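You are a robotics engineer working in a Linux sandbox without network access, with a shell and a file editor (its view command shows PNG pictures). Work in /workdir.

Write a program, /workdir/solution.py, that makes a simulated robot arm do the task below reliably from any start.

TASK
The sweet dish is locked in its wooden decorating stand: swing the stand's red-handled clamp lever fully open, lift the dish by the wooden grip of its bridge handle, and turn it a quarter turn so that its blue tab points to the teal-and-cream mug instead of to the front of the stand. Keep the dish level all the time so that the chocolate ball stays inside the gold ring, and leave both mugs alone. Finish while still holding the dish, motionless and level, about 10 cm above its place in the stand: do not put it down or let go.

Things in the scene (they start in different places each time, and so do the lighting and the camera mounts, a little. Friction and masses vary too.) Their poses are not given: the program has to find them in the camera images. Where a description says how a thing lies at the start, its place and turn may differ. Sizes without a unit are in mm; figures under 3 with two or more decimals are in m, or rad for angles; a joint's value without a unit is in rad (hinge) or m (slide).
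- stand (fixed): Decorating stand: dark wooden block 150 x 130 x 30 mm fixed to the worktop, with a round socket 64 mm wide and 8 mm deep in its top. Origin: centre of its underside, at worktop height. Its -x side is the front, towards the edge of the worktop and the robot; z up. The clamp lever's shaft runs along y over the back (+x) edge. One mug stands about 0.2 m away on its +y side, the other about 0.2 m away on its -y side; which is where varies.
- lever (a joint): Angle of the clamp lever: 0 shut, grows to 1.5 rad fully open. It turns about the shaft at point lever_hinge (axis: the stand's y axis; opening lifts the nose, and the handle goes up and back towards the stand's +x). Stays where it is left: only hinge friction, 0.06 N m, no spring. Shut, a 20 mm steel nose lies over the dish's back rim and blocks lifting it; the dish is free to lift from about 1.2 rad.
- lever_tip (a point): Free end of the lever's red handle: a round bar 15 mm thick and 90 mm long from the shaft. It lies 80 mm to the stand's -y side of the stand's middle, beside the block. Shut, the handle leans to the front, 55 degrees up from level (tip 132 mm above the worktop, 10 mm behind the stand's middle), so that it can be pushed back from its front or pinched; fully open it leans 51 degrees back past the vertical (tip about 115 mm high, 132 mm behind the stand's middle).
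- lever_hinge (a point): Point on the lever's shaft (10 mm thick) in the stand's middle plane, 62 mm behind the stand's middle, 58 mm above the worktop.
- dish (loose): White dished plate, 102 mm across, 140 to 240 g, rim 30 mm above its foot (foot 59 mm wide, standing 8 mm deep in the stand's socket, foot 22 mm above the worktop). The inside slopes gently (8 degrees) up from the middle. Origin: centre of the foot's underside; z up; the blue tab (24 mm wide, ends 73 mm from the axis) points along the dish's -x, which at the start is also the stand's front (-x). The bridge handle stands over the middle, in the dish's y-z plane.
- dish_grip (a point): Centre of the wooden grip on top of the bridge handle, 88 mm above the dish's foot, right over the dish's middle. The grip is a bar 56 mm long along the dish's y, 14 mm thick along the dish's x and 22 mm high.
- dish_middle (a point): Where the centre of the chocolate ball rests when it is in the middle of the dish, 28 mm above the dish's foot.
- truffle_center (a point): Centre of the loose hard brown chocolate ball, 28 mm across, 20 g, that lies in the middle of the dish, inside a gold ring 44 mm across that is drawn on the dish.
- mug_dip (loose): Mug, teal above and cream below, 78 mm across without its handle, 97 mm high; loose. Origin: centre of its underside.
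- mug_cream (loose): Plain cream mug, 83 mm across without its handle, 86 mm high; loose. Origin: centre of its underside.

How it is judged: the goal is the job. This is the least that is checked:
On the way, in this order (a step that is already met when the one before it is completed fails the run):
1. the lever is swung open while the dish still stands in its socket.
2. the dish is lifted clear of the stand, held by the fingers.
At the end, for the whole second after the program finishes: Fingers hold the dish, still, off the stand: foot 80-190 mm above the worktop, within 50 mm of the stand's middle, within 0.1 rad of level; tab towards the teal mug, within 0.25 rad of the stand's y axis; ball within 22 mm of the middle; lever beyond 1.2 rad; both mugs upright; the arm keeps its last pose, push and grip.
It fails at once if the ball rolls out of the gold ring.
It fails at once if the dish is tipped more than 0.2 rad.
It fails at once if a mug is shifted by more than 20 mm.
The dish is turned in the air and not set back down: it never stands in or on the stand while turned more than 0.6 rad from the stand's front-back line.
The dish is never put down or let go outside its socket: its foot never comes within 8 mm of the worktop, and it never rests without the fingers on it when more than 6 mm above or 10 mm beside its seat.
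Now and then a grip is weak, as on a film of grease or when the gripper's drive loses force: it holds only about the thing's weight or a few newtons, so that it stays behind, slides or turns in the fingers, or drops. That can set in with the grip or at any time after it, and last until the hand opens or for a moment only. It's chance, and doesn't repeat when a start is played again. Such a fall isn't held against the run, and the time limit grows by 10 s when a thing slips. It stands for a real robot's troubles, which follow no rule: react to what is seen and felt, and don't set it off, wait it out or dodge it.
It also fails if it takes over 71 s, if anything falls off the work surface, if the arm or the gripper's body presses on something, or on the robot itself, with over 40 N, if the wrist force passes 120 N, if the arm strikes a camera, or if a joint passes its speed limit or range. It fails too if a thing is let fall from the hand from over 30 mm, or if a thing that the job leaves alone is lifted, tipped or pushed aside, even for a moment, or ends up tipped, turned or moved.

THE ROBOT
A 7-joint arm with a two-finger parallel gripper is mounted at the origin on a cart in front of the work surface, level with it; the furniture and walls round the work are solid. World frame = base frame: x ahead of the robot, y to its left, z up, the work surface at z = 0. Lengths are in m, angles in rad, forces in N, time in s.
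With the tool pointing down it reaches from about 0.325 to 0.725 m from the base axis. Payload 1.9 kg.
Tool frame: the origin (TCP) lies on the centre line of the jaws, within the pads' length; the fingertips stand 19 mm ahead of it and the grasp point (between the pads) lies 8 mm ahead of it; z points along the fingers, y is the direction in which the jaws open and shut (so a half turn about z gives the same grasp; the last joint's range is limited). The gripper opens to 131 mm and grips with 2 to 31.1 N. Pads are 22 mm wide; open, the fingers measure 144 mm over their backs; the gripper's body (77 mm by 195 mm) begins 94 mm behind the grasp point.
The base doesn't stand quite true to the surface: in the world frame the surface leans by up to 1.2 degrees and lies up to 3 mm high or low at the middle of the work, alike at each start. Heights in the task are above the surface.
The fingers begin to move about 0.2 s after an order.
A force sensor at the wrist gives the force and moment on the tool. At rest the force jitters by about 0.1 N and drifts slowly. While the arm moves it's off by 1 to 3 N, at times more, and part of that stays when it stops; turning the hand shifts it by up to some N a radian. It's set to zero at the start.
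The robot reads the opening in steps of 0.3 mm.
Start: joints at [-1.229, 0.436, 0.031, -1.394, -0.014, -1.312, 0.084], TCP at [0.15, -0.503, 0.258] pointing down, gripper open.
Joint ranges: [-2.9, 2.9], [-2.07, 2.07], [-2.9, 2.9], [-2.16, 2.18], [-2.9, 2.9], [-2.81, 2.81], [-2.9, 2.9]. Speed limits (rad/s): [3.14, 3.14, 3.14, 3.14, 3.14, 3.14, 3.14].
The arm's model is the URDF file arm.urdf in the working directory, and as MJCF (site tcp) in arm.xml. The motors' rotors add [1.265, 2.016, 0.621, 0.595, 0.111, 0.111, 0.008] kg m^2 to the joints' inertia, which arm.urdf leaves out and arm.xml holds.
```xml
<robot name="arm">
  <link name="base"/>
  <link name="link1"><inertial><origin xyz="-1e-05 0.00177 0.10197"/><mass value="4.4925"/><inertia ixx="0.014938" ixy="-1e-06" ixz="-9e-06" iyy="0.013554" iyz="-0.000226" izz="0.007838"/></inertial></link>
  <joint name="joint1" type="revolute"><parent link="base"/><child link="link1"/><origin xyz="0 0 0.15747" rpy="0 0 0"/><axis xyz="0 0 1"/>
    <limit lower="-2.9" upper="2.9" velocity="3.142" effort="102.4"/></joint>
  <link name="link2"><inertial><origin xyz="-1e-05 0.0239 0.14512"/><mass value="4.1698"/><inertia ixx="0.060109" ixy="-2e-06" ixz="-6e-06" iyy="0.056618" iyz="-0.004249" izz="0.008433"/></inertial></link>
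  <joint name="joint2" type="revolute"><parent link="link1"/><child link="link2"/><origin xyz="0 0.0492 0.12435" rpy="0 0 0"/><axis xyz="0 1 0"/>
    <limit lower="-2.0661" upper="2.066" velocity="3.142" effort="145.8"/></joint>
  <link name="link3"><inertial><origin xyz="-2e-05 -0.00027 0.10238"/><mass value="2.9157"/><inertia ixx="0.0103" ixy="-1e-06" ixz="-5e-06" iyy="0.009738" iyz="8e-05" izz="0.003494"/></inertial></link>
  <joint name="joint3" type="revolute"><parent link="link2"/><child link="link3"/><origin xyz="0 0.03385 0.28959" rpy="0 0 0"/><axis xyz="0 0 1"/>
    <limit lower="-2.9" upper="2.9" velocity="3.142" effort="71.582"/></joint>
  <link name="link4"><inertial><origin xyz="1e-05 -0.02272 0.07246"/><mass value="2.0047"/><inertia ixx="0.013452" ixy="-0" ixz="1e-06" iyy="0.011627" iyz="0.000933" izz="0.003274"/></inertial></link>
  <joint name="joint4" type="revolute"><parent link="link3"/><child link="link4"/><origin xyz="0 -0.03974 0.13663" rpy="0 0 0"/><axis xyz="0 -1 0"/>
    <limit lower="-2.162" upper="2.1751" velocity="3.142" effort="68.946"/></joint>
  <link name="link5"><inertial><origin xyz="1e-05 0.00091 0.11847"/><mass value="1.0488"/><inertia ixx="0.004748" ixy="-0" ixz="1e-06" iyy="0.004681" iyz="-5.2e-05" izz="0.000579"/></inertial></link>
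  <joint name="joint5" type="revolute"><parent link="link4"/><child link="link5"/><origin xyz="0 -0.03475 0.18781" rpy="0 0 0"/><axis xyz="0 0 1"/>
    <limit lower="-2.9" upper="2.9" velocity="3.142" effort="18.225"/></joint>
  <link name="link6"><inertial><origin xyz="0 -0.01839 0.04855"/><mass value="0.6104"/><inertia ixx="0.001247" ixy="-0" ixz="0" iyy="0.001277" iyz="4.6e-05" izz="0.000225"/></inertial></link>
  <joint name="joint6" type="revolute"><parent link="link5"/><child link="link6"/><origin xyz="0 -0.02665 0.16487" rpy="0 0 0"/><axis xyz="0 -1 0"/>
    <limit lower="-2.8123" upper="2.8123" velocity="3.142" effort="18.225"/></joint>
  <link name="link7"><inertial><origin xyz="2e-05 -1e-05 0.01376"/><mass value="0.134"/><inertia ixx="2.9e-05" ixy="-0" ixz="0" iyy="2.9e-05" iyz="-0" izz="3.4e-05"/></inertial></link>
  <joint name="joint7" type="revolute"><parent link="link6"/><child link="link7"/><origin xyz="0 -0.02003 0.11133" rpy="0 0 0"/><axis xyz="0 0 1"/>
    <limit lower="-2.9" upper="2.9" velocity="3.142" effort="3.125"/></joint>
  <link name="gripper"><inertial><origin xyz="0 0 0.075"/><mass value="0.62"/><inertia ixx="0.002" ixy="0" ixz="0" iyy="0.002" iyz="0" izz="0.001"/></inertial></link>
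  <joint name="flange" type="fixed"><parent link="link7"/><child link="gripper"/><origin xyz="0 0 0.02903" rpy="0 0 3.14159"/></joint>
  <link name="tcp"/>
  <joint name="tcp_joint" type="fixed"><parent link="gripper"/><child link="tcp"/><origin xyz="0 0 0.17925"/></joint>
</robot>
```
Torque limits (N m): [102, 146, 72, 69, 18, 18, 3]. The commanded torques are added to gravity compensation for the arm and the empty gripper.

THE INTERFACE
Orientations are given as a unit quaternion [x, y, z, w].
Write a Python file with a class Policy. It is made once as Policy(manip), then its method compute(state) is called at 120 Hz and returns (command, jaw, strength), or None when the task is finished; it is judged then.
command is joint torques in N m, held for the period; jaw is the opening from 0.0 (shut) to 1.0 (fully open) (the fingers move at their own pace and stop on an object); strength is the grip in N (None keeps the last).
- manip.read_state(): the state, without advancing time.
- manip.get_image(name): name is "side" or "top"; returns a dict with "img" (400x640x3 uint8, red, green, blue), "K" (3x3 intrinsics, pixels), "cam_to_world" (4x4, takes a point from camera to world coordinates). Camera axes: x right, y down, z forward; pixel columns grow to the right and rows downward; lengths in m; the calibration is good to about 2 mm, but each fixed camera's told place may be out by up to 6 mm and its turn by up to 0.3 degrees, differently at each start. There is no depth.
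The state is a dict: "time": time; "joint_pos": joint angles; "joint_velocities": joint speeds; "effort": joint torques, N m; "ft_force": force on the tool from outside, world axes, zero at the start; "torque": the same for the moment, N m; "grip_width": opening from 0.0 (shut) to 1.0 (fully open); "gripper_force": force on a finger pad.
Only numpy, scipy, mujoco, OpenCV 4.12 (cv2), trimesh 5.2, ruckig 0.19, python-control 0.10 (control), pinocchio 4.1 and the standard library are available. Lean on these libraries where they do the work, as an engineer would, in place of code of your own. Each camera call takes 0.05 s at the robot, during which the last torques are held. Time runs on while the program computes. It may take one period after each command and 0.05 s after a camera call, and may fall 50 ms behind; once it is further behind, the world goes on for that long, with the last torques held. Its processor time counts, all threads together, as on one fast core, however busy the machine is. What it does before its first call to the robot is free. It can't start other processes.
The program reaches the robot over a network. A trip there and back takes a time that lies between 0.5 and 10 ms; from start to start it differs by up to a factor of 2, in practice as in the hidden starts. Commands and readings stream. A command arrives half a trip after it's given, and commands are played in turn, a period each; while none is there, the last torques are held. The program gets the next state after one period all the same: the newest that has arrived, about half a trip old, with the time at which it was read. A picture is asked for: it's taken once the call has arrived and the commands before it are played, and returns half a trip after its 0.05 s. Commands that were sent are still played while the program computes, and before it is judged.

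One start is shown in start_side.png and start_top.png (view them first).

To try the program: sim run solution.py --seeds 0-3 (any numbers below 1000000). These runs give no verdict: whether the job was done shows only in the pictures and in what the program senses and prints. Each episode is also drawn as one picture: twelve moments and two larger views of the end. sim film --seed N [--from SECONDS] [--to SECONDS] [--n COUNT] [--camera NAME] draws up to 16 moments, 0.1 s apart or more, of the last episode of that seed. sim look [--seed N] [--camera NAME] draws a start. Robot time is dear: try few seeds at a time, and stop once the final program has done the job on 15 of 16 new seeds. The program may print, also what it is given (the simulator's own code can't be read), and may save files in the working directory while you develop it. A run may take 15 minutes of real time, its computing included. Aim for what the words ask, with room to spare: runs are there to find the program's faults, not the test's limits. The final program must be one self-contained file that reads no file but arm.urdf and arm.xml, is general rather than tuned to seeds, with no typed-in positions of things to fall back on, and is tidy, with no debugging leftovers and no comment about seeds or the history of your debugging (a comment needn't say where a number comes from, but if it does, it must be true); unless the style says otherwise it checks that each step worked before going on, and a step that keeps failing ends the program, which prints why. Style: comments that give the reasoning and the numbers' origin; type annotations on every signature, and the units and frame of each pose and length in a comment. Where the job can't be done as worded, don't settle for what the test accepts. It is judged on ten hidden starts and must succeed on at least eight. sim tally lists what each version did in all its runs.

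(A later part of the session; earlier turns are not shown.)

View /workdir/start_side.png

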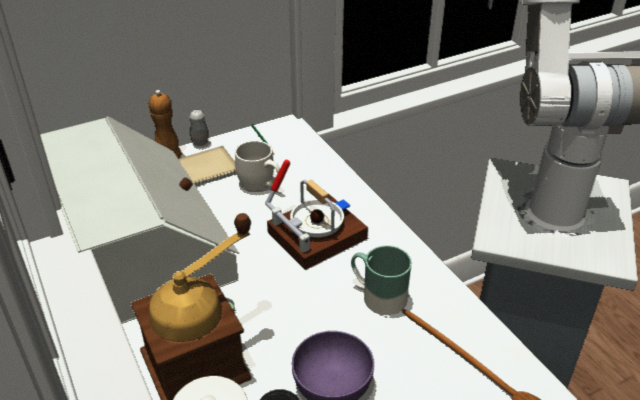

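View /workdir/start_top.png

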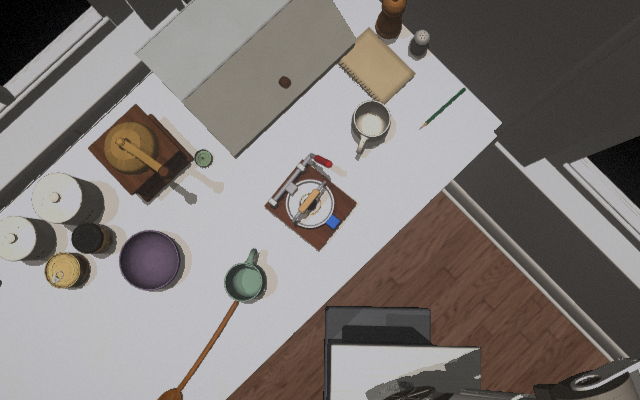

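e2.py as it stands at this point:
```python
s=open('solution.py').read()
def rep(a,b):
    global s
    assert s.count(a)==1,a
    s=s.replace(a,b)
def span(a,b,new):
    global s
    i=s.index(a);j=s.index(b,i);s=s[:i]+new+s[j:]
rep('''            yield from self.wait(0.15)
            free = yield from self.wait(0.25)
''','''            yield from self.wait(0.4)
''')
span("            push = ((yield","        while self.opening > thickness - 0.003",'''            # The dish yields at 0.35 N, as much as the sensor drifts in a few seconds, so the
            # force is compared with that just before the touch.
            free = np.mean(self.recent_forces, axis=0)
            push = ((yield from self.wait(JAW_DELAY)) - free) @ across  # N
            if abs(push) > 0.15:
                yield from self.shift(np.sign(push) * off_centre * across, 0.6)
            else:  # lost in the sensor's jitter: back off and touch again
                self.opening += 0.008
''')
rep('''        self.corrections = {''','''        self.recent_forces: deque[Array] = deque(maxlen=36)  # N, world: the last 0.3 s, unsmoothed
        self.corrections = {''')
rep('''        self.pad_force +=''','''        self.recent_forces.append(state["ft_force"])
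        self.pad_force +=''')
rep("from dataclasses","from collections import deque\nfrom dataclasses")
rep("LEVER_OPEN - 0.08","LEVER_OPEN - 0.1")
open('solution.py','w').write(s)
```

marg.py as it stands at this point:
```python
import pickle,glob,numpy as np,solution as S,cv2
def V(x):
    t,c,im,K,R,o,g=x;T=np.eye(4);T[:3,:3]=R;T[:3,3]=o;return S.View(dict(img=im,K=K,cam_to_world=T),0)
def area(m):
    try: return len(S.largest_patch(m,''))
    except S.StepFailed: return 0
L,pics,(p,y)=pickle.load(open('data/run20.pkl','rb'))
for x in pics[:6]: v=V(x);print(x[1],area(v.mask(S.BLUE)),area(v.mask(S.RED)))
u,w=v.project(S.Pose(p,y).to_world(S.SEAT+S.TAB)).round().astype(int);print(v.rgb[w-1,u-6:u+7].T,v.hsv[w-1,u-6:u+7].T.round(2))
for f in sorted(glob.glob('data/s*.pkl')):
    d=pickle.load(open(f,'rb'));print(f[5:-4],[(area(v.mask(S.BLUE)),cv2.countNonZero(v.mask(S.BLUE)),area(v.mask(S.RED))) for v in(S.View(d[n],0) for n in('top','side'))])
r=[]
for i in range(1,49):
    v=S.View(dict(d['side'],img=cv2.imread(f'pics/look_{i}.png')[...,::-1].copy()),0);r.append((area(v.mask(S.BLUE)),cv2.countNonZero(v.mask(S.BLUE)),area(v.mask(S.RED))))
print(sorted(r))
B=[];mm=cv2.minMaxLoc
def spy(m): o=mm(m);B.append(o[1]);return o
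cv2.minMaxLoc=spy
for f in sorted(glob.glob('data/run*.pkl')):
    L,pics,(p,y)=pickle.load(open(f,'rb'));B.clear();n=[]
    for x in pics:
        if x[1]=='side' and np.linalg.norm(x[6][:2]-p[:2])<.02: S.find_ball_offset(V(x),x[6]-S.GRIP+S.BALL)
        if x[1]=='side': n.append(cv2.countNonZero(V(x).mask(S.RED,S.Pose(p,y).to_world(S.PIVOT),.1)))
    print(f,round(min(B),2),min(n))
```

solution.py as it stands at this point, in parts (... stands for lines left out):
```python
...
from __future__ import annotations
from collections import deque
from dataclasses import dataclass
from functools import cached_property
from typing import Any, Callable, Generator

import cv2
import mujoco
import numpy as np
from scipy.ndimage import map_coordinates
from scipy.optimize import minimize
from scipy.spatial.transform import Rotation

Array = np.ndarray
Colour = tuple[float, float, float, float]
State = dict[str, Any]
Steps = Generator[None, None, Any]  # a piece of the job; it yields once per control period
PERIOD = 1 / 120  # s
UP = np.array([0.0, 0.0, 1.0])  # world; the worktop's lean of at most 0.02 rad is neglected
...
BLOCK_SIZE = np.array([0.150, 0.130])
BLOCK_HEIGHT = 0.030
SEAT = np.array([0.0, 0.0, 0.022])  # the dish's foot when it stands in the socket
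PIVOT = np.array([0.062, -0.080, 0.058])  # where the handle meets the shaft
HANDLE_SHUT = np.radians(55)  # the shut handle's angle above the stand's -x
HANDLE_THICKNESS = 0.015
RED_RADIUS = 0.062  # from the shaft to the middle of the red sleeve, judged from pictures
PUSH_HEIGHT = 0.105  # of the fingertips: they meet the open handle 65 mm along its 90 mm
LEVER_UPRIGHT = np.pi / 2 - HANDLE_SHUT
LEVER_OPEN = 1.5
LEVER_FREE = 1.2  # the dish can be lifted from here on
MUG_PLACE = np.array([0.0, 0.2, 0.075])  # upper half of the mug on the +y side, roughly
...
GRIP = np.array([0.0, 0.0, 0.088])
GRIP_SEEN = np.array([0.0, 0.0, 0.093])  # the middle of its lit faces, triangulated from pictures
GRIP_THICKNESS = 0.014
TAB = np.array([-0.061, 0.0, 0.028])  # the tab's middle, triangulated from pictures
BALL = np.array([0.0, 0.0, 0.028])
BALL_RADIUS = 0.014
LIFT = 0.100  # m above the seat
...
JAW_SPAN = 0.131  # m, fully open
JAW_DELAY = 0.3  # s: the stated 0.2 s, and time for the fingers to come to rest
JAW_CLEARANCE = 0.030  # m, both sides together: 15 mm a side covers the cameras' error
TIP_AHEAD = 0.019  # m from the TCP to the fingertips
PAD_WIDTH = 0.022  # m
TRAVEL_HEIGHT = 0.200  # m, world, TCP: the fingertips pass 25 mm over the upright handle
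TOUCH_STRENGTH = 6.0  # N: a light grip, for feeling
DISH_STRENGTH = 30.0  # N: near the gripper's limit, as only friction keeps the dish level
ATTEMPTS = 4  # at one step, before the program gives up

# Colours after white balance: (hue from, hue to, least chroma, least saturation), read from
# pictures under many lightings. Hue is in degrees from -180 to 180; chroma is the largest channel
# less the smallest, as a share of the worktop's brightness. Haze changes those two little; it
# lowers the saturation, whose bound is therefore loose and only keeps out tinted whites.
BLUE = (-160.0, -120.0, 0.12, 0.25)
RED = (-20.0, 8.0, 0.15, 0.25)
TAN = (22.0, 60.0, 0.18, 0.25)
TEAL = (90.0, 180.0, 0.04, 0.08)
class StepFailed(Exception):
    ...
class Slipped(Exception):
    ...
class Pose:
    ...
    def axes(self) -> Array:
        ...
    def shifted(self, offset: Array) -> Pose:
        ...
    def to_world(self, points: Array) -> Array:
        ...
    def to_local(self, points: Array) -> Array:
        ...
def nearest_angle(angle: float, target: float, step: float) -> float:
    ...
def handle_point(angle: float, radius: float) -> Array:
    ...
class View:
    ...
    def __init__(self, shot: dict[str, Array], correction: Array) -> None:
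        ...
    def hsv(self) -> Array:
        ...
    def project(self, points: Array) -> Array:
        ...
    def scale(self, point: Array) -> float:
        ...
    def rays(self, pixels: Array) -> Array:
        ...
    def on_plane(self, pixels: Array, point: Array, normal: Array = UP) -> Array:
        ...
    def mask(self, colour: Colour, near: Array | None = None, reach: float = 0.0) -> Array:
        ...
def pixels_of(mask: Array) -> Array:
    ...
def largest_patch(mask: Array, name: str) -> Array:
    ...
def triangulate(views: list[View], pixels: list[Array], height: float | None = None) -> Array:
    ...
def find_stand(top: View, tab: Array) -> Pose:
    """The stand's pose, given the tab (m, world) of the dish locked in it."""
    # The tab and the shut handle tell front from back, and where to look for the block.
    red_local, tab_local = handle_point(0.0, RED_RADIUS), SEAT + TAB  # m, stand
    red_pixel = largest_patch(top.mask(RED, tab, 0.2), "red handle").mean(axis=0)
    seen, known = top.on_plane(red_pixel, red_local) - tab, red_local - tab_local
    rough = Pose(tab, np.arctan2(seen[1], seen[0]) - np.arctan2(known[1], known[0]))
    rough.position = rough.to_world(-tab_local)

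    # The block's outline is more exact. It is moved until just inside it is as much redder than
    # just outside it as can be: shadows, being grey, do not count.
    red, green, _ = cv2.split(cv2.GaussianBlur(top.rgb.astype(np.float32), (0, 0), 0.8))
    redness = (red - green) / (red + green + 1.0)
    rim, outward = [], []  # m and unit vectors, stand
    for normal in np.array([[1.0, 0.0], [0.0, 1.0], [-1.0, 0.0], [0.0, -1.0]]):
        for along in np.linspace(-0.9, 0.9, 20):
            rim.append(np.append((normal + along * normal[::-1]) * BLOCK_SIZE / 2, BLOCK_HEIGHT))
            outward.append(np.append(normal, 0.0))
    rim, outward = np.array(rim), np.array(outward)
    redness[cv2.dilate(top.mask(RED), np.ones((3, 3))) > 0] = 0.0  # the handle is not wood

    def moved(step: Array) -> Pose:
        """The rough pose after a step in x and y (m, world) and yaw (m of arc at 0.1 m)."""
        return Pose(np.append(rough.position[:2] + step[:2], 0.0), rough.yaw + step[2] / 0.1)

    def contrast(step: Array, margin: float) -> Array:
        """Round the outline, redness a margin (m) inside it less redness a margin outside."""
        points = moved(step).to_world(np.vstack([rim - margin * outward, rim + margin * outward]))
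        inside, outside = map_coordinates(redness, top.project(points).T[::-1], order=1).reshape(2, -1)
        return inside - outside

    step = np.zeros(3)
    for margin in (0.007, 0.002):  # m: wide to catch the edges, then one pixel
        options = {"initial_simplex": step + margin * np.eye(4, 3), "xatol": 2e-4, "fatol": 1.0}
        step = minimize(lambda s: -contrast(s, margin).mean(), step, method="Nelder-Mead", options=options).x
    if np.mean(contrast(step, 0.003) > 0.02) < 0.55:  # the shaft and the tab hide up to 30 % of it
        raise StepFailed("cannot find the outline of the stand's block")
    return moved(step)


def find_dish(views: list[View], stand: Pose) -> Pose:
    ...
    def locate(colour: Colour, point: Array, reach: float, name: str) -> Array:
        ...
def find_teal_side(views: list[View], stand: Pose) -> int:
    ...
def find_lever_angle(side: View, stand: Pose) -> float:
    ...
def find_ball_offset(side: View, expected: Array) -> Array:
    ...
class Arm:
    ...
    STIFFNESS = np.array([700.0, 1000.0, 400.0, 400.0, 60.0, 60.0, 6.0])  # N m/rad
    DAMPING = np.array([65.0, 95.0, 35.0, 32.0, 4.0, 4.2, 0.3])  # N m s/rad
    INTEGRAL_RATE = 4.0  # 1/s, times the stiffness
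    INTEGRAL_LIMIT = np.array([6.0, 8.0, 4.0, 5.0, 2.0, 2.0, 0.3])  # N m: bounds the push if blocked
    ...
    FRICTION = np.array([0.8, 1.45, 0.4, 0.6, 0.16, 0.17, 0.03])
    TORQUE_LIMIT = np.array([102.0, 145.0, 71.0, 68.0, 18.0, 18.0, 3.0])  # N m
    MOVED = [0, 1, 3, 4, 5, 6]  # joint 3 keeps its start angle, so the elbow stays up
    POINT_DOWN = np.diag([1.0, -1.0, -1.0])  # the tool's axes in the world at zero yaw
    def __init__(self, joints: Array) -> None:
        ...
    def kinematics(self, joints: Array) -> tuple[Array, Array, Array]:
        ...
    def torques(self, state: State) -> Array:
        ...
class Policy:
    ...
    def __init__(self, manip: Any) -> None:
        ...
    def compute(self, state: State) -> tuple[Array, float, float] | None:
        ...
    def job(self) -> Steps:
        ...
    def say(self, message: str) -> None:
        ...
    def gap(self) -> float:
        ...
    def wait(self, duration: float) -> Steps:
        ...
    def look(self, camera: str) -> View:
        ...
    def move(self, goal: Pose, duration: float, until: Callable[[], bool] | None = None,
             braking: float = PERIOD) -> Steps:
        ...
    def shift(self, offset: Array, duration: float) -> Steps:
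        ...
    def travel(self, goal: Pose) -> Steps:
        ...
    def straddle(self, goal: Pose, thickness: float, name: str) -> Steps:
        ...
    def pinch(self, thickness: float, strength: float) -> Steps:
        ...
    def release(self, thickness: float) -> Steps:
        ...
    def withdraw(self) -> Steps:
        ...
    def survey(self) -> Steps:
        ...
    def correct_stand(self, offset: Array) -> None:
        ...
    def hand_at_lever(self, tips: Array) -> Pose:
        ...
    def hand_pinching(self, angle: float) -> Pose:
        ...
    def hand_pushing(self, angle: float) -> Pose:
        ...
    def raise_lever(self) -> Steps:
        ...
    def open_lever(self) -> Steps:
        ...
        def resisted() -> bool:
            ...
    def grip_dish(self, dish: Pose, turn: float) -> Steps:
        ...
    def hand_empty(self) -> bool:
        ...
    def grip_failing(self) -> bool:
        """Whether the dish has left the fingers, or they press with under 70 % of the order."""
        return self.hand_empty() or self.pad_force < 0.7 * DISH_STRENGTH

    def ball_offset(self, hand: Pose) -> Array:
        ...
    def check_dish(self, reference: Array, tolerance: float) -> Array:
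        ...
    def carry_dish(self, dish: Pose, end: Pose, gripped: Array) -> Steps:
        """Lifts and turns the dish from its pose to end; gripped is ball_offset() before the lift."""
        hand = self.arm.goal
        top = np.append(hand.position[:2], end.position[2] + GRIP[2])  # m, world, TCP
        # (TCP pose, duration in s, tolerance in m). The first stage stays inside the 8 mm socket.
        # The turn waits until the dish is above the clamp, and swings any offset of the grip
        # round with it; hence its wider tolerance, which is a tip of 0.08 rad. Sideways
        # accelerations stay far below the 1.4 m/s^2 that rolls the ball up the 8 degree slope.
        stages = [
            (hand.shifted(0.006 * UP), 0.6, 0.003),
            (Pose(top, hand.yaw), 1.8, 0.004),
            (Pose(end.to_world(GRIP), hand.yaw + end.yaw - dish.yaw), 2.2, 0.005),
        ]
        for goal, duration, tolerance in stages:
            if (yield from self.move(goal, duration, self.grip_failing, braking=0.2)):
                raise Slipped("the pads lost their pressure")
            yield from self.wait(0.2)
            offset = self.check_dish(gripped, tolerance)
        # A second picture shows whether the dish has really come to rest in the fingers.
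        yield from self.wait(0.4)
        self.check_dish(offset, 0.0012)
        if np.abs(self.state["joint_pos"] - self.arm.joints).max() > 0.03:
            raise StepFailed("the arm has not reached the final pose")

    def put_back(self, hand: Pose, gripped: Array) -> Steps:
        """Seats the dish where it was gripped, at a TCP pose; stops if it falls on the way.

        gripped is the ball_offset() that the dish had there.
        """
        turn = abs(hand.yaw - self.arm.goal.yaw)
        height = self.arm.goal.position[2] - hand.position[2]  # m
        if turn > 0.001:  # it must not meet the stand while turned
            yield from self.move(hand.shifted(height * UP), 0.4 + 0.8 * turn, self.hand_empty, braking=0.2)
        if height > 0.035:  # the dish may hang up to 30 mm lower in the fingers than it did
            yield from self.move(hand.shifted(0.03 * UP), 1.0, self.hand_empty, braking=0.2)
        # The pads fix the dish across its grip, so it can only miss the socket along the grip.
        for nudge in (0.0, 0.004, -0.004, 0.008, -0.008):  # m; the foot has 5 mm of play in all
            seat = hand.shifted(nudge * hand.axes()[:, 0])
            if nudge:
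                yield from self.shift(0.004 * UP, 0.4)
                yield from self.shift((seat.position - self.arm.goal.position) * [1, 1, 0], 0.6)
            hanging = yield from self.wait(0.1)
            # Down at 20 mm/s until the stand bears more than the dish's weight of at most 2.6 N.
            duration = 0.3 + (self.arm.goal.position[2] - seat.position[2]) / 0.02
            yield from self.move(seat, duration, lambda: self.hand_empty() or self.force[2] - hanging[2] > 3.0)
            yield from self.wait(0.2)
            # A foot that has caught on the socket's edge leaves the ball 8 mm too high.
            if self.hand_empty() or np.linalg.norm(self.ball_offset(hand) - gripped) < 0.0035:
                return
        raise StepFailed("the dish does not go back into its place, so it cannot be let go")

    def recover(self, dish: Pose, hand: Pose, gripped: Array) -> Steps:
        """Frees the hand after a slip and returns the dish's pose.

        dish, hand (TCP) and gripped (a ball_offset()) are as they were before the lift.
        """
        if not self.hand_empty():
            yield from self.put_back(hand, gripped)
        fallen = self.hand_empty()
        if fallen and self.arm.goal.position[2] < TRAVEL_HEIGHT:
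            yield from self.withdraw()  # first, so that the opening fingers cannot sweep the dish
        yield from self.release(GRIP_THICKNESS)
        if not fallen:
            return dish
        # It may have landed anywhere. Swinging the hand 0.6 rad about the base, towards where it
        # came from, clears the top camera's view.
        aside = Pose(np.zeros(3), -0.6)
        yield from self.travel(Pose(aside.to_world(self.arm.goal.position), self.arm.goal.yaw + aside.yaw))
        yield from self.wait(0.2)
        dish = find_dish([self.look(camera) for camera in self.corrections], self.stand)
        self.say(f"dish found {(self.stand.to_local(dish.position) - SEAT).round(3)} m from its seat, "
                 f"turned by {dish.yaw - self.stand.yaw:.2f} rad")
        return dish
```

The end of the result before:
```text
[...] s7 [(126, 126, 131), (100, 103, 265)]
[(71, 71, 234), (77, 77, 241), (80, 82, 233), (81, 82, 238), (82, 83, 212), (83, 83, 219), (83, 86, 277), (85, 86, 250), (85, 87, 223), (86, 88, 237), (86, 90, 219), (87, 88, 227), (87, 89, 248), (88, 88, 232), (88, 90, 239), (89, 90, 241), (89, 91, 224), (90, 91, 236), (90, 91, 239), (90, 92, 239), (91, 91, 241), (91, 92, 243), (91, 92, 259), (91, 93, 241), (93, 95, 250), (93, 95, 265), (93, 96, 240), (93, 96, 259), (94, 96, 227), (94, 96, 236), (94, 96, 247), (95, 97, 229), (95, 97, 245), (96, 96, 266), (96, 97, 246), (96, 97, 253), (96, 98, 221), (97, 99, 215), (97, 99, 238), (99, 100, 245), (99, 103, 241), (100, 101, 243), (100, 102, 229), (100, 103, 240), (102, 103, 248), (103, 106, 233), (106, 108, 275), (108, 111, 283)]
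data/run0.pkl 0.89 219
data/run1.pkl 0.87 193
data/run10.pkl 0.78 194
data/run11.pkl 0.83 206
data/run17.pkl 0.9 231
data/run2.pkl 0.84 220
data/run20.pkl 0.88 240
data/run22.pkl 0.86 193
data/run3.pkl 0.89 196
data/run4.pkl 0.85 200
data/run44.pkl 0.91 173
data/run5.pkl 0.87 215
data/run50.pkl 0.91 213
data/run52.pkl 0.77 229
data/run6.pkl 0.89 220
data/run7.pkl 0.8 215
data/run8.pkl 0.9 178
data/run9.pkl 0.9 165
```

```bash
cd /workdir; cat > marg2.py <<'E'
import pickle,glob,numpy as np,types,sys
src=open('solution.py').read().replace("    if np.mean(contrast(step, 0.003)","    print((step*1e3).round(1),np.mean(contrast(step,.003).reshape(4,-1)>.02,axis=1),np.median(contrast(step,.003)).round(2),end=' ')\n    if np.mean(contrast(step, 0.003)")
S=types.ModuleType('S');sys.modules['S']=S;exec(src,S.__dict__)
def V(x):
    t,c,im,K,R,o,g=x;T=np.eye(4);T[:3,:3]=R;T[:3,3]=o;return S.View(dict(img=im,K=K,cam_to_world=T),0)
A=[(f,V(x)) for f in sorted(glob.glob('data/run*.pkl')) for x in pickle.load(open(f,'rb'))[1] if x[1]=='top' and x[0]<2]+[(f,S.View(pickle.load(open(f,'rb'))['top'],0)) for f in sorted(glob.glob('data/s*.pkl'))]
for f,v in A:
    tab=v.on_plane(S.largest_patch(v.mask(S.BLUE),'').mean(0),S.SEAT+S.TAB)
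    try: p=S.find_stand(v,tab);print(f,round(p.yaw,3))
    except S.StepFailed: print(f,'FAIL')
E
python3 marg2.py
```

```text
[-1.2  0.6  0.6] [0.85 1.   0.85 0.95] 0.19 data/run0.pkl 0.542
[ 1.4  0.7 -1.1] [0.85 1.   0.8  0.95] 0.17 data/run1.pkl 1.005
[-1.4  2.4 -1.7] [0.7  1.   0.8  0.95] 0.11 data/run10.pkl 0.609
[ 3.2 -3.2 -1. ] [0.85 1.   0.75 0.95] 0.18 data/run11.pkl 0.557
[ 0.1  1.1 -0.8] [0.9  1.   0.8  0.95] 0.13 data/run17.pkl 0.717
[ 2.  -2.7  1.3] [0.8  1.   0.85 0.95] 0.19 data/run2.pkl 0.584
[ 4.6  8.4 -3.6] [0.   1.   0.1  0.95] 0.04 data/run20.pkl FAIL
[ 4.9  8.4 -4.1] [0.   1.   0.1  0.95] 0.03 data/run20.pkl FAIL
[ 6.7 10.3 -3.5] [0.   0.95 0.25 0.9 ] 0.03 data/run20.pkl FAIL
[-0.7  2.3 -3.8] [0.75 1.   0.8  0.95] 0.17 data/run20.pkl 0.797
[ 0.1  1.1 -1.5] [0.85 1.   0.85 0.95] 0.22 data/run22.pkl 0.856
[ 2.2 -0.4  1.3] [0.8  1.   0.85 0.95] 0.19 data/run3.pkl 0.827
[ 1.3 -1.9 -0.4] [0.85 1.   0.85 0.95] 0.21 data/run4.pkl 0.574
[1.5 0.1 0.9] [1.  1.  0.8 0.9] 0.19 data/run44.pkl 1.016
[ 2.6 -1.7  0.2] [0.8  1.   0.85 0.95] 0.2 data/run5.pkl 0.677
[-0.   1.  -0.5] [0.75 1.   0.85 0.95] 0.18 data/run50.pkl 1.028
[ 1.4 -2.8  1.8] [0.85 1.   0.85 0.95] 0.18 data/run52.pkl 0.541
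[ 0.5 -1.5  0.1] [0.85 1.   0.85 0.95] 0.12 data/run6.pkl 0.726
[ 0.5  1.1 -1.2] [0.85 1.   0.85 0.95] 0.21 data/run7.pkl 0.652
[ 0.8 -1.3 -1.1] [0.85 1.   0.95 0.95] 0.25 data/run8.pkl 0.924
[ 2.2 -0.9 -1. ] [0.1  1.   0.95 0.95] 0.22 data/run9.pkl 0.885
[-0.9  0.6  0.5] [0.85 1.   0.85 0.95] 0.19 data/s0.pkl 0.544
[ 1.5  0.6 -1. ] [0.85 1.   0.8  0.95] 0.17 data/s1.pkl 1.004
[-1.3  2.6 -1.5] [0.75 1.   0.8  0.95] 0.11 data/s10.pkl 0.61
[ 0.1  1.3 -0.6] [0.9  1.   0.8  0.95] 0.13 data/s17.pkl 0.719
[ 1.8 -2.7  1.3] [0.8  1.   0.85 0.95] 0.19 data/s2.pkl 0.584
[-1.   2.7 -3.4] [0.75 1.   0.8  0.95] 0.17 data/s20.pkl 0.797
[-0.2  1.1 -1.4] [0.85 1.   0.85 0.95] 0.22 data/s22.pkl 0.856
[ 1.1 -1.1  2.2] [0.85 1.   0.8  0.95] 0.19 data/s23.pkl 0.587
[-0.9  1.9 -2.5] [0.8  1.   0.8  0.95] 0.07 data/s25.pkl 0.722
[ 2.  -0.4  1.6] [0.85 1.   0.85 0.95] 0.19 data/s3.pkl 0.828
[ 0.3  0.3 -1. ] [0.1  1.   0.85 0.95] 0.19 data/s33.pkl 0.665
[ 2.4 -2.  -1. ] [0.85 1.   0.85 0.95] 0.22 data/s39.pkl 0.691
[ 1.4 -2.  -0.5] [0.85 1.   0.85 0.95] 0.2 data/s4.pkl 0.573
[1.5 0.3 1.2] [1.  1.  0.8 0.9] 0.19 data/s44.pkl 1.018
[-0.4  0.7 -0.4] [0.85 1.   0.85 0.95] 0.2 data/s45.pkl 0.933
[-0.8  2.1 -4.7] [0.85 1.   0.8  0.9 ] 0.13 data/s49.pkl 0.838
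[ 2.6 -1.6  0. ] [0.8  1.   0.85 0.95] 0.21 data/s5.pkl 0.675
[ 0.9  0.1 -0.9] [0.8  1.   0.8  0.95] 0.2 data/s50.pkl 1.023
[ 1.5 -2.9  1.8] [0.85 1.   0.85 0.95] 0.17 data/s52.pkl 0.542
[-1.3  1.2 -1. ] [0.85 1.   0.85 0.95] 0.19 data/s56.pkl 0.735
[ 0.4 -1.5  0. ] [0.85 1.   0.85 0.95] 0.12 data/s6.pkl 0.727
[ 0.3  1.2 -1.2] [0.85 1.   0.85 0.95] 0.21 data/s7.pkl 0.651
```

```bash
cd /workdir; cat ed.py - > e2.py <<'E'
span("    step = np.zeros(3)\n","        raise StepFailed(\"cannot find the outline",'''    # The rough pose is good to about 5 mm. A grid comes first, as the shaft offers a false edge.
    step = brute(lambda s: -contrast(s, 0.003).mean(), [(-0.009, 0.009)] * 3, Ns=7, finish=None)
    options = {"initial_simplex": step + 0.002 * np.eye(4, 3), "xatol": 2e-4, "fatol": 1.0}
    step = minimize(lambda s: -contrast(s, 0.002).mean(), step, method="Nelder-Mead", options=options).x
    if np.mean(contrast(step, 0.003) > 0.02) < 0.6:  # the shaft and the tab hide up to 30 % of it
''')
rep("import minimize","import brute, minimize")
rep('''"""Whether the dish has left the fingers, or they press with under 70 % of the order."""''','''"""Whether the dish has left the fingers or their pressure, steady in a sound grip, sags."""''')
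rep("0.7 * DISH_STRENGTH","0.9 * DISH_STRENGTH")
rep("if height > 0.035:","if height > 0.04:")
rep("hand.shifted(0.03 * UP)","hand.shifted(0.034 * UP)")
rep("seat = hand.shifted(nudge * hand.axes()[:, 0])","seat = hand.shifted(nudge * hand.axes()[:, 0] - 0.001 * UP)  # 1 mm lower, to touch down")
rep("self.shift(0.004 * UP, 0.4)","self.shift(0.005 * UP, 0.4)")
rep("ATTEMPTS = 4 ","ATTEMPTS = 5 ")
span('''        self.say(f"dish found''','''                 f"turned by''','''        offset = self.stand.to_local(dish.position) - SEAT  # m, stand
        if np.hypot(*offset[:2]) < 0.006 and offset[2] < 0.004:  # the socket locates it better than the cameras
            dish.position = self.stand.to_world(SEAT)
        self.say(f"dish found {offset.round(3)} m from its seat, "
''')
rep('raise Slipped("the pads lost their pressure")','raise Slipped("it fell" if self.hand_empty() else "the pads lost pressure")')
open('solution.py','w').write(s)
E
python3 e2.py; python3 marg2.py | grep -E "FAIL|20|run9|33"; python3 off.py | grep -c FAIL; awk 'length>115' solution.py; cat solution.py
```

```text
[-0.9  2.5 -3.7] [0.8  1.   0.8  0.95] 0.17 data/run20.pkl 0.799
[-1.1  2.3 -3.4] [0.8  1.   0.8  0.95] 0.17 data/run20.pkl 0.801
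[-0.9  2.4 -3.4] [0.8  1.   0.8  0.95] 0.16 data/run20.pkl 0.799
[-0.6  2.3 -4.1] [0.75 1.   0.8  0.95] 0.17 data/run20.pkl 0.794
[ 2.1 -0.8 -1. ] [0.1  1.   0.95 0.95] 0.22 data/run9.pkl 0.886
[-1.1  2.7 -3.1] [0.8  1.   0.8  0.95] 0.17 data/s20.pkl 0.8
[ 0.3  0.3 -1.1] [0.1  1.   0.85 0.95] 0.19 data/s33.pkl 0.663
0
                yield from self.move(self.hand_pushing(LEVER_UPRIGHT).shifted(-0.015 * self.stand.axes()[:, 0]), 0.8)
"""Unclamp the sweet dish, lift it level and turn its blue tab to the teal mug.

1. Find the stand, the dish and the teal mug by colour in the two cameras.
2. Pinch the lever's handle and raise it upright, then push it back to its stop.
3. Pinch the dish's grip, lift 10 cm, turn a quarter turn and hold still.

The cameras can be out by a centimetre, enough for a closing finger to tip the dish, so both
pinches are centred by touch. A dish that slips is seated again and gripped afresh.

Units: m, rad, s and N unless a comment says otherwise; pixels are (column, row).
Frames: "world" is the robot's base frame. "stand" has its origin at the centre of the block's
underside, +x to the back and z up. "dish" has its origin under the foot, the tab along -x and
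z up. A yaw is a turn about world z. Sizes of things and of the gripper are from the task's
description unless a comment gives another origin.
"""
from __future__ import annotations

from collections import deque
from dataclasses import dataclass
from functools import cached_property
from typing import Any, Callable, Generator

import cv2
import mujoco
import numpy as np
from scipy.ndimage import map_coordinates
from scipy.optimize import brute, minimize
from scipy.spatial.transform import Rotation

Array = np.ndarray
Colour = tuple[float, float, float, float]
State = dict[str, Any]
Steps = Generator[None, None, Any]  # a piece of the job; it yields once per control period

PERIOD = 1 / 120  # s
UP = np.array([0.0, 0.0, 1.0])  # world; the worktop's lean of at most 0.02 rad is neglected

# Stand and lever: m and rad, stand frame.
BLOCK_SIZE = np.array([0.150, 0.130])
BLOCK_HEIGHT = 0.030
SEAT = np.array([0.0, 0.0, 0.022])  # the dish's foot when it stands in the socket
PIVOT = np.array([0.062, -0.080, 0.058])  # where the handle meets the shaft
HANDLE_SHUT = np.radians(55)  # the shut handle's angle above the stand's -x
HANDLE_THICKNESS = 0.015
RED_RADIUS = 0.062  # from the shaft to the middle of the red sleeve, judged from pictures
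PUSH_HEIGHT = 0.105  # of the fingertips: they meet the open handle 65 mm along its 90 mm
LEVER_UPRIGHT = np.pi / 2 - HANDLE_SHUT
LEVER_OPEN = 1.5
LEVER_FREE = 1.2  # the dish can be lifted from here on
MUG_PLACE = np.array([0.0, 0.2, 0.075])  # upper half of the mug on the +y side, roughly

# Dish: m, dish frame.
GRIP = np.array([0.0, 0.0, 0.088])
GRIP_SEEN = np.array([0.0, 0.0, 0.093])  # the middle of its lit faces, triangulated from pictures
GRIP_THICKNESS = 0.014
TAB = np.array([-0.061, 0.0, 0.028])  # the tab's middle, triangulated from pictures
BALL = np.array([0.0, 0.0, 0.028])
BALL_RADIUS = 0.014
LIFT = 0.100  # m above the seat

# Hand.
JAW_SPAN = 0.131  # m, fully open
JAW_DELAY = 0.3  # s: the stated 0.2 s, and time for the fingers to come to rest
JAW_CLEARANCE = 0.030  # m, both sides together: 15 mm a side covers the cameras' error
TIP_AHEAD = 0.019  # m from the TCP to the fingertips
PAD_WIDTH = 0.022  # m
TRAVEL_HEIGHT = 0.200  # m, world, TCP: the fingertips pass 25 mm over the upright handle
TOUCH_STRENGTH = 6.0  # N: a light grip, for feeling
DISH_STRENGTH = 30.0  # N: near the gripper's limit, as only friction keeps the dish level
ATTEMPTS = 5  # at one step, before the program gives up

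# Colours after white balance: (hue from, hue to, least chroma, least saturation), read from
# pictures under many lightings. Hue is in degrees from -180 to 180; chroma is the largest channel
# less the smallest, as a share of the worktop's brightness. Haze changes those two little; it
# lowers the saturation, whose bound is therefore loose and only keeps out tinted whites.
BLUE = (-160.0, -120.0, 0.12, 0.25)
RED = (-20.0, 8.0, 0.15, 0.25)
TAN = (22.0, 60.0, 0.18, 0.25)
TEAL = (90.0, 180.0, 0.04, 0.08)


class StepFailed(Exception):
    """A step cannot be completed; the message says why."""


class Slipped(Exception):
    """The dish has not followed the hand; the message says how that showed."""


@dataclass
class Pose:
    """An upright frame."""

    position: Array  # m, world
    yaw: float  # rad, world

    def axes(self) -> Array:
        """Rotation matrix from this frame to the world."""
        c, s = np.cos(self.yaw), np.sin(self.yaw)
        return np.array([[c, -s, 0.0], [s, c, 0.0], [0.0, 0.0, 1.0]])

    def shifted(self, offset: Array) -> Pose:
        """This frame moved by an offset (m, world)."""
        return Pose(self.position + offset, self.yaw)

    def to_world(self, points: Array) -> Array:
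        """Points (m) from this frame to the world."""
        return points @ self.axes().T + self.position

    def to_local(self, points: Array) -> Array:
        """Points (m) from the world to this frame."""
        return (points - self.position) @ self.axes()


def nearest_angle(angle: float, target: float, step: float) -> float:
    """The angle plus whole steps that lies nearest to target (all rad)."""
    return angle + step * round((target - angle) / step)


def handle_point(angle: float, radius: float) -> Array:
    """The point (m, stand) on the handle at radius (m) from the shaft, at a lever angle (rad)."""
    slope = HANDLE_SHUT + angle
    return PIVOT + radius * np.array([-np.cos(slope), 0.0, np.sin(slope)])


# ---------------------------------------------------------------------------------- seeing


class View:
    """One picture with its camera's geometry."""

    def __init__(self, shot: dict[str, Array], correction: Array) -> None:
        """correction (m, world) is added to the camera's told place."""
        self.rgb = shot["img"]
        self.intrinsics = shot["K"]
        self.axes = shot["cam_to_world"][:3, :3]
        self.origin = shot["cam_to_world"][:3, 3] + correction  # m, world

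    @cached_property
    def hsv(self) -> Array:
        """Hue (degrees), saturation and value, taking the bright worktop in mid-picture as white."""
        rows, columns = self.rgb.shape[:2]
        sample = self.rgb[rows // 4:-rows // 4:4, columns // 4:-columns // 4:4].reshape(-1, 3)
        brightness = sample.sum(axis=1)
        white = np.median(sample[brightness >= np.percentile(brightness, 65)], axis=0)
        return cv2.cvtColor(self.rgb / white.astype(np.float32), cv2.COLOR_RGB2HSV)

    def project(self, points: Array) -> Array:
        """The pixels at which points (m, world) appear."""
        scaled = (points - self.origin) @ self.axes @ self.intrinsics.T
        return scaled[..., :2] / scaled[..., 2:]

    def scale(self, point: Array) -> float:
        """Pixels per m, across the line of sight, at a point (m, world)."""
        return self.intrinsics[0, 0] / ((point - self.origin) @ self.axes[:, 2])

    def rays(self, pixels: Array) -> Array:
        """Unit lines of sight (world) through pixels."""
        flat = (pixels - self.intrinsics[:2, 2]) / np.diag(self.intrinsics)[:2]
        rays = flat @ self.axes[:, :2].T + self.axes[:, 2]
        return rays / np.linalg.norm(rays, axis=-1, keepdims=True)

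    def on_plane(self, pixels: Array, point: Array, normal: Array = UP) -> Array:
        """Where (m, world) lines of sight meet the plane through point (m, world)."""
        rays = self.rays(pixels)
        return self.origin + rays * ((point - self.origin) @ normal / (rays @ normal))[..., None]

    def mask(self, colour: Colour, near: Array | None = None, reach: float = 0.0) -> Array:
        """Pixels of a colour; given near (m, world), those that look within reach (m) of it."""
        first, last, least_chroma, least_saturation = colour
        hue, saturation, value = cv2.split(self.hsv)
        hue[hue > 180] -= 360
        vivid = (saturation * value >= least_chroma) & (saturation >= least_saturation)
        mask = (vivid & (hue >= first) & (hue <= last)) * np.uint8(255)
        if near is not None:
            centre = tuple(int(round(value)) for value in self.project(near))
            mask &= cv2.circle(np.zeros_like(mask), centre, int(reach * self.scale(near)), 255, -1)
        return mask


def pixels_of(mask: Array) -> Array:
    """The set pixels of a mask, one per row."""
    return np.argwhere(mask)[:, ::-1].astype(float)


def largest_patch(mask: Array, name: str) -> Array:
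    """Pixels of the largest patch, after removing specks and thin lines like the gold ring."""
    mask = cv2.morphologyEx(mask, cv2.MORPH_OPEN, cv2.getStructuringElement(cv2.MORPH_CROSS, (3, 3)))
    count, labels, stats, _ = cv2.connectedComponentsWithStats(mask)
    areas = stats[1:, cv2.CC_STAT_AREA]
    if count < 2 or areas.max() < 12:  # the smallest landmark, the tab, fills about 90 pixels
        raise StepFailed(f"cannot see the {name}")
    return pixels_of(labels == 1 + areas.argmax())


def triangulate(views: list[View], pixels: list[Array], height: float | None = None) -> Array:
    """The point (m, world) nearest to the lines of sight, at a known world height (m) if given."""
    rows, values = [], []
    for view, pixel in zip(views, pixels):
        ray = view.rays(pixel)
        rows.append(np.eye(3) - np.outer(ray, ray))
        values.append(rows[-1] @ view.origin)
    matrix, target = np.vstack(rows), np.concatenate(values)
    if height is None:
        return np.linalg.lstsq(matrix, target, rcond=None)[0]
    flat = np.linalg.lstsq(matrix[:, :2], target - height * matrix[:, 2], rcond=None)[0]
    return np.append(flat, height)


def find_stand(top: View, tab: Array) -> Pose:
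    """The stand's pose, given the tab (m, world) of the dish locked in it."""
    # The tab and the shut handle tell front from back, and where to look for the block.
    red_local, tab_local = handle_point(0.0, RED_RADIUS), SEAT + TAB  # m, stand
    red_pixel = largest_patch(top.mask(RED, tab, 0.2), "red handle").mean(axis=0)
    seen, known = top.on_plane(red_pixel, red_local) - tab, red_local - tab_local
    rough = Pose(tab, np.arctan2(seen[1], seen[0]) - np.arctan2(known[1], known[0]))
    rough.position = rough.to_world(-tab_local)

    # The block's outline is more exact. It is moved until just inside it is as much redder than
    # just outside it as can be: shadows, being grey, do not count.
    red, green, _ = cv2.split(cv2.GaussianBlur(top.rgb.astype(np.float32), (0, 0), 0.8))
    redness = (red - green) / (red + green + 1.0)
    rim, outward = [], []  # m and unit vectors, stand
    for normal in np.array([[1.0, 0.0], [0.0, 1.0], [-1.0, 0.0], [0.0, -1.0]]):
        for along in np.linspace(-0.9, 0.9, 20):
            rim.append(np.append((normal + along * normal[::-1]) * BLOCK_SIZE / 2, BLOCK_HEIGHT))
            outward.append(np.append(normal, 0.0))
    rim, outward = np.array(rim), np.array(outward)
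    redness[cv2.dilate(top.mask(RED), np.ones((3, 3))) > 0] = 0.0  # the handle is not wood

    def moved(step: Array) -> Pose:
        """The rough pose after a step in x and y (m, world) and yaw (m of arc at 0.1 m)."""
        return Pose(np.append(rough.position[:2] + step[:2], 0.0), rough.yaw + step[2] / 0.1)

    def contrast(step: Array, margin: float) -> Array:
        """Round the outline, redness a margin (m) inside it less redness a margin outside."""
        points = moved(step).to_world(np.vstack([rim - margin * outward, rim + margin * outward]))
        inside, outside = map_coordinates(redness, top.project(points).T[::-1], order=1).reshape(2, -1)
        return inside - outside

    # The rough pose is good to about 5 mm. A grid comes first, as the shaft offers a false edge.
    step = brute(lambda s: -contrast(s, 0.003).mean(), [(-0.009, 0.009)] * 3, Ns=7, finish=None)
    options = {"initial_simplex": step + 0.002 * np.eye(4, 3), "xatol": 2e-4, "fatol": 1.0}
    step = minimize(lambda s: -contrast(s, 0.002).mean(), step, method="Nelder-Mead", options=options).x
    if np.mean(contrast(step, 0.003) > 0.02) < 0.6:  # the shaft and the tab hide up to 30 % of it
        raise StepFailed("cannot find the outline of the stand's block")
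    return moved(step)


def find_dish(views: list[View], stand: Pose) -> Pose:
    """The pose of the dish standing in or on the stand, from its grip and its tab."""
    def locate(colour: Colour, point: Array, reach: float, name: str) -> Array:
        """A landmark (m, world) within reach (m) of a point (m, dish) of the seated dish."""
        near = stand.to_world(SEAT + point)
        patches = [largest_patch(view.mask(colour, near, reach), name) for view in views]
        return triangulate(views, [patch.mean(axis=0) for patch in patches])

    grip = locate(TAN, GRIP, 0.05, "dish's grip")
    span = grip - locate(BLUE, BALL, 0.12, "blue tab")
    known = GRIP_SEEN - TAB
    # A tip of 0.2 rad changes either figure by about 12 mm.
    if abs(span[2] - known[2]) > 0.012 or abs(np.hypot(*span[:2]) - known[0]) > 0.012:
        raise StepFailed("the dish does not stand upright")
    return Pose(grip - GRIP_SEEN, nearest_angle(np.arctan2(span[1], span[0]), stand.yaw, 2 * np.pi))


def find_teal_side(views: list[View], stand: Pose) -> int:
    """+1 if the teal mug stands on the stand's +y side, -1 if on its -y side."""
    counts = {}
    for side in (1, -1):
        near = stand.to_world(MUG_PLACE * [1, side, 1])
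        # The median drops thin green things, such as a pencil.
        masks = [cv2.medianBlur(view.mask(TEAL, near, 0.09), 7) for view in views]
        counts[side] = sum(cv2.countNonZero(mask) for mask in masks)
    side = max(counts, key=counts.get)
    if counts[side] < max(200, 2 * counts[-side]):  # a mug fills over 1000 pixels in each view
        raise StepFailed(f"cannot tell which mug is the teal one (teal pixels by side: {counts})")
    return side


def find_lever_angle(side: View, stand: Pose) -> float:
    """The lever's angle (rad), from the bearing of its red sleeve round the shaft.

    Any part of the sleeve gives that bearing, so it does not matter if clutter hides the rest.
    """
    pivot = stand.to_world(PIVOT)
    pixels = pixels_of(side.mask(RED, pivot, 0.11))
    back, _, up = (stand.to_local(side.on_plane(pixels, pivot, stand.axes()[:, 1])) - PIVOT).T  # m
    angles = np.arctan2(up, -back) - HANDLE_SHUT
    # Keeping to the sector the handle sweeps leaves out the reddish block, ball and pads.
    swept = (np.abs(np.hypot(back, up) - RED_RADIUS) < 0.04) & (angles > -0.3) & (angles < LEVER_OPEN + 0.3)
    if swept.sum() < 15:  # the whole sleeve fills about 250 pixels
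        raise StepFailed("cannot see the red handle")
    return float(np.median(angles[swept]))
< truncated lines 304-539 >
...               yield from self.shift(np.sign(push) * off_centre * across, 0.6)
            else:  # lost in the sensor's jitter: back off and touch again
                self.opening += 0.008
        while self.opening > thickness - 0.003:
            self.opening -= 0.010 * PERIOD
            yield
        self.opening, self.strength = 0.0, strength
        yield from self.wait(JAW_DELAY + 0.2)
        return abs(self.gap() - thickness) < 0.003

    def release(self, thickness: float) -> Steps:
        """Opens the fingers round a bar of thickness (m)."""
        self.opening = thickness + JAW_CLEARANCE
        yield from self.wait(JAW_DELAY + 0.2)
        if self.gap() < thickness + JAW_CLEARANCE / 2:
            raise StepFailed("the fingers do not open")

    def withdraw(self) -> Steps:
        """Raises the open hand to the travel height."""
        yield from self.shift((TRAVEL_HEIGHT - self.arm.goal.position[2]) * UP, 1.0)
        yield from self.wait(0.1)

    # The steps of the job.

    def survey(self) -> Steps:
        """Finds the stand; returns the dish's yaw (rad) and the teal mug's side (+1 or -1)."""
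        for attempt in range(1, ATTEMPTS + 1):
            yield from self.wait(0.1)
            views = [self.look(camera) for camera in self.corrections]
            try:
                # The tab's height is known better than the cameras' places are. Both cameras are
                # moved to agree on the tab, which removes their relative error near the stand.
                pixels = [largest_patch(view.mask(BLUE), "blue tab").mean(axis=0) for view in views]
                tab = triangulate(views, pixels, SEAT[2] + TAB[2])
                for camera, view, pixel in zip(self.corrections, views, pixels):
                    ray, sight = view.rays(pixel), tab - view.origin
                    miss = sight - (sight @ ray) * ray  # m, world
                    if np.linalg.norm(miss) > 0.025:  # twice the stated 6 mm and 0.3 degrees
                        raise StepFailed("the cameras disagree about the blue tab")
                    view.origin += miss
                    self.corrections[camera] += miss
                self.stand = find_stand(views[0], tab)
                teal_side = find_teal_side(views, self.stand)
            except StepFailed:
                if attempt == ATTEMPTS:
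                    raise
            else:
                self.say(f"stand at {self.stand.position[:2].round(3)} m, yaw {self.stand.yaw:.2f} rad; "
                         f"teal mug on its {'+' if teal_side > 0 else '-'}y side")
                back, left, _ = -self.stand.to_local(tab)  # m, stand: the dish may sit a little askew
                return self.stand.yaw + np.arctan2(left, back), teal_side

    def correct_stand(self, offset: Array) -> None:
        """Moves the stand, and the cameras with it, by an offset (m, world) found by touch."""
        self.stand.position += offset
        for correction in self.corrections.values():
            correction += offset

    def hand_at_lever(self, tips: Array) -> Pose:
        """The TCP pose that has the fingertips at tips (m, stand) and the jaws along the shaft."""
        bearing = np.arctan2(self.stand.position[1], self.stand.position[0])
        return Pose(self.stand.to_world(tips + TIP_AHEAD * UP), nearest_angle(self.stand.yaw, bearing, np.pi))

    def hand_pinching(self, angle: float) -> Pose:
        """The TCP pose that pinches the handle at a lever angle (rad).

        The pads take it 57 mm from the shaft and reach 8 mm below that point. This keeps the
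        open fingers 18 mm behind the plane of the dish's bridge.
        """
        return self.hand_at_lever(handle_point(angle, 0.057) - 0.008 * UP)

    def hand_pushing(self, angle: float) -> Pose:
        """The TCP pose at which the fingertips' back edge meets the handle, upright or beyond (rad)."""
        lean = angle - LEVER_UPRIGHT
        edge = PIVOT[0] + (PUSH_HEIGHT - PIVOT[2]) * np.tan(lean) - HANDLE_THICKNESS / 2 / np.cos(lean)
        return self.hand_at_lever(np.array([edge - PAD_WIDTH / 2, PIVOT[1], PUSH_HEIGHT]))

    def raise_lever(self) -> Steps:
        """Pinches the handle and stands it upright; ends with the fingers shut in front of it.

        A push on the handle while it leans to the front would nearly lock by friction. The pinch
        also gives the stand's place along its y, which puts the shut fingers, only 13 mm wide,
        square on the round bar, and later the hand over the middle of the dish's grip.
        """
        for _ in range(ATTEMPTS):
            angle = np.clip(find_lever_angle(self.look("side"), self.stand), 0.0, LEVER_UPRIGHT)
            hand = self.hand_pinching(angle)
            yield from self.straddle(hand, HANDLE_THICKNESS, "lever")
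            if (yield from self.pinch(HANDLE_THICKNESS, TOUCH_STRENGTH)):
                self.correct_stand(self.arm.goal.position - hand.position)
                for waypoint in np.linspace(angle, LEVER_UPRIGHT, 3)[1:]:  # chords within 1 mm of the arc
                    yield from self.move(self.hand_pinching(waypoint), 0.7)
                yield from self.release(HANDLE_THICKNESS)
                yield from self.move(self.hand_pushing(LEVER_UPRIGHT).shifted(-0.015 * self.stand.axes()[:, 0]), 0.8)
                self.opening = 0.0
                yield from self.wait(JAW_DELAY + 0.3)
                if self.gap() < 0.004:  # a handle that had stayed behind would be between the pads
                    return
            self.say("the lever's handle did not come up")
            yield from self.release(HANDLE_THICKNESS)
            yield from self.withdraw()
        raise StepFailed(f"the lever's handle is not upright after {ATTEMPTS} pinches")

    def open_lever(self) -> Steps:
        """Pushes the handle back until its stop is felt, and confirms the angle in the side camera.

        Pushing keeps the fingers above the mugs and in front of the handle, so they need no
        more room behind the stand than the lever does itself.
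        """
        back = self.stand.axes()[:, 0]  # world
        approach = self.hand_pushing(LEVER_OPEN - 0.4)  # 29 mm short of the stop
        beyond = self.hand_pushing(LEVER_OPEN).shifted(0.02 * back)  # covers the cameras' error
        free = yield from self.wait(0.1)

        def resisted() -> bool:
            """Whether the push exceeds 5 N: the hinge takes 1 N and the sensor may be 3 N out."""
            return np.linalg.norm(self.force - free) > 5.0

        yield from self.move(approach, 1.2)
        stops = 0
        for _ in range(ATTEMPTS):
            stops += yield from self.move(beyond, 2.5, resisted)
            yield from self.move(approach, 0.7)
            yield from self.withdraw()
            angle = find_lever_angle(self.look("side"), self.stand)
            if angle > LEVER_OPEN - 0.1:  # fully open, within the camera's error
                self.say(f"lever open, seen at {angle:.2f} rad")
                return
            if stops > 1 and angle > LEVER_FREE + 0.05:
                self.say(f"the lever goes no further than {angle:.2f} rad: not fully open, but the dish is free")
                return
            yield from self.move(approach, 1.2)
            free = yield from self.wait(0.2)
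        raise StepFailed(f"the lever is still at {angle:.2f} rad after {ATTEMPTS} pushes")

    def grip_dish(self, dish: Pose, turn: float) -> Steps:
        """Grips the dish, ready for a turn (rad); returns its pose as corrected by touch."""
        # Of the two grasps, take the one that has the last joint nearest zero in mid-turn.
        bearing = np.arctan2(dish.position[1], dish.position[0])
        hand = Pose(dish.to_world(GRIP), nearest_angle(dish.yaw + np.pi / 2, bearing - turn / 2, np.pi))
        # With the TCP at the bar's centre the pads cover its whole height, and the fingertips
        # stay 27 mm above the ball. After seating a dish the hand is there already.
        if np.linalg.norm(hand.position - self.arm.goal.position) > 0.04:
            yield from self.straddle(hand, GRIP_THICKNESS, "dish")
        else:
            yield from self.move(Pose(hand.position, self.arm.goal.yaw), 0.6)
        for _ in range(ATTEMPTS):
            if (yield from self.pinch(GRIP_THICKNESS, DISH_STRENGTH)):
                self.say(f"dish gripped, {1000 * self.gap():.1f} mm between the pads")
                self.correct_stand(self.arm.goal.position - hand.position)
                return Pose(self.arm.goal.position - GRIP, dish.yaw)
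            yield from self.release(GRIP_THICKNESS)
        raise StepFailed("the fingers do not close on the dish's grip")

    def hand_empty(self) -> bool:
        """Whether the fingers have closed further than the dish's grip would let them."""
        return self.gap() < GRIP_THICKNESS - 0.004

    def grip_failing(self) -> bool:
        """Whether the dish has left the fingers or their pressure, steady in a sound grip, sags."""
        return self.hand_empty() or self.pad_force < 0.9 * DISH_STRENGTH

    def ball_offset(self, hand: Pose) -> Array:
        """How far (m, right and down in the side picture) the ball is from its place under a TCP pose."""
        return find_ball_offset(self.look("side"), hand.position - GRIP + BALL)

    def check_dish(self, reference: Array, tolerance: float) -> Array:
        """Returns ball_offset(); raises Slipped if it is not within tolerance (m) of reference.

        The ball hangs 60 mm under the grip, so a slide, a tip and a rolling ball all show in its
        place. The dish's yaw needs no picture: flat pads shut on the bar hold it to the hand's.
        """
        if self.grip_failing():
            raise Slipped(f"the pads are {1000 * self.gap():.1f} mm apart and press with {self.pad_force:.1f} N")
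        try:
            offset = self.ball_offset(self.arm.goal)
        except StepFailed as failure:
            raise Slipped(str(failure)) from failure
        moved = np.linalg.norm(offset - reference)
        if moved > tolerance:
            raise Slipped(f"the ball has moved {1000 * moved:.1f} mm relative to the hand")
        return offset

    def carry_dish(self, dish: Pose, end: Pose, gripped: Array) -> Steps:
        """Lifts and turns the dish from its pose to end; gripped is ball_offset() before the lift."""
        hand = self.arm.goal
        top = np.append(hand.position[:2], end.position[2] + GRIP[2])  # m, world, TCP
        # (TCP pose, duration in s, tolerance in m). The first stage stays inside the 8 mm socket.
        # The turn waits until the dish is above the clamp, and swings any offset of the grip
        # round with it; hence its wider tolerance, which is a tip of 0.08 rad. Sideways
        # accelerations stay far below the 1.4 m/s^2 that rolls the ball up the 8 degree slope.
        stages = [
            (hand.shifted(0.006 * UP), 0.6, 0.003),
            (Pose(top, hand.yaw), 1.8, 0.004),
            (Pose(end.to_world(GRIP), hand.yaw + end.yaw - dish.yaw), 2.2, 0.005),
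        ]
        for goal, duration, tolerance in stages:
            if (yield from self.move(goal, duration, self.grip_failing, braking=0.2)):
                raise Slipped("it fell" if self.hand_empty() else "the pads lost pressure")
            yield from self.wait(0.2)
            offset = self.check_dish(gripped, tolerance)
        # A second picture shows whether the dish has really come to rest in the fingers.
        yield from self.wait(0.4)
        self.check_dish(offset, 0.0012)
        if np.abs(self.state["joint_pos"] - self.arm.joints).max() > 0.03:
            raise StepFailed("the arm has not reached the final pose")

    def put_back(self, hand: Pose, gripped: Array) -> Steps:
        """Seats the dish where it was gripped, at a TCP pose; stops if it falls on the way.

        gripped is the ball_offset() that the dish had there.
        """
        turn = abs(hand.yaw - self.arm.goal.yaw)
        height = self.arm.goal.position[2] - hand.position[2]  # m
        if turn > 0.001:  # it must not meet the stand while turned
            yield from self.move(hand.shifted(height * UP), 0.4 + 0.8 * turn, self.hand_empty, braking=0.2)
        if height > 0.04:  # the dish may hang up to 30 mm lower in the fingers than it did
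            yield from self.move(hand.shifted(0.034 * UP), 1.0, self.hand_empty, braking=0.2)
        # The pads fix the dish across its grip, so it can only miss the socket along the grip.
        for nudge in (0.0, 0.004, -0.004, 0.008, -0.008):  # m; the foot has 5 mm of play in all
            seat = hand.shifted(nudge * hand.axes()[:, 0] - 0.001 * UP)  # 1 mm lower, to touch down
            if nudge:
                yield from self.shift(0.005 * UP, 0.4)
                yield from self.shift((seat.position - self.arm.goal.position) * [1, 1, 0], 0.6)
            hanging = yield from self.wait(0.1)
            # Down at 20 mm/s until the stand bears more than the dish's weight of at most 2.6 N.
            duration = 0.3 + (self.arm.goal.position[2] - seat.position[2]) / 0.02
            yield from self.move(seat, duration, lambda: self.hand_empty() or self.force[2] - hanging[2] > 3.0)
            yield from self.wait(0.2)
            # A foot that has caught on the socket's edge leaves the ball 8 mm too high.
            if self.hand_empty() or np.linalg.norm(self.ball_offset(hand) - gripped) < 0.0035:
                return
        raise StepFailed("the dish does not go back into its place, so it cannot be let go")

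    def recover(self, dish: Pose, hand: Pose, gripped: Array) -> Steps:
        """Frees the hand after a slip and returns the dish's pose.

        dish, hand (TCP) and gripped (a ball_offset()) are as they were before the lift.
        """
        if not self.hand_empty():
            yield from self.put_back(hand, gripped)
        fallen = self.hand_empty()
        if fallen and self.arm.goal.position[2] < TRAVEL_HEIGHT:
            yield from self.withdraw()  # first, so that the opening fingers cannot sweep the dish
        yield from self.release(GRIP_THICKNESS)
        if not fallen:
            return dish
        # It may have landed anywhere. Swinging the hand 0.6 rad about the base, towards where it
        # came from, clears the top camera's view.
        aside = Pose(np.zeros(3), -0.6)
        yield from self.travel(Pose(aside.to_world(self.arm.goal.position), self.arm.goal.yaw + aside.yaw))
        yield from self.wait(0.2)
        dish = find_dish([self.look(camera) for camera in self.corrections], self.stand)
        offset = self.stand.to_local(dish.position) - SEAT  # m, stand
        if np.hypot(*offset[:2]) < 0.006 and offset[2] < 0.004:  # the socket locates it better than the cameras
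            dish.position = self.stand.to_world(SEAT)
        self.say(f"dish found {offset.round(3)} m from its seat, "
                 f"turned by {dish.yaw - self.stand.yaw:.2f} rad")
        return dish
```

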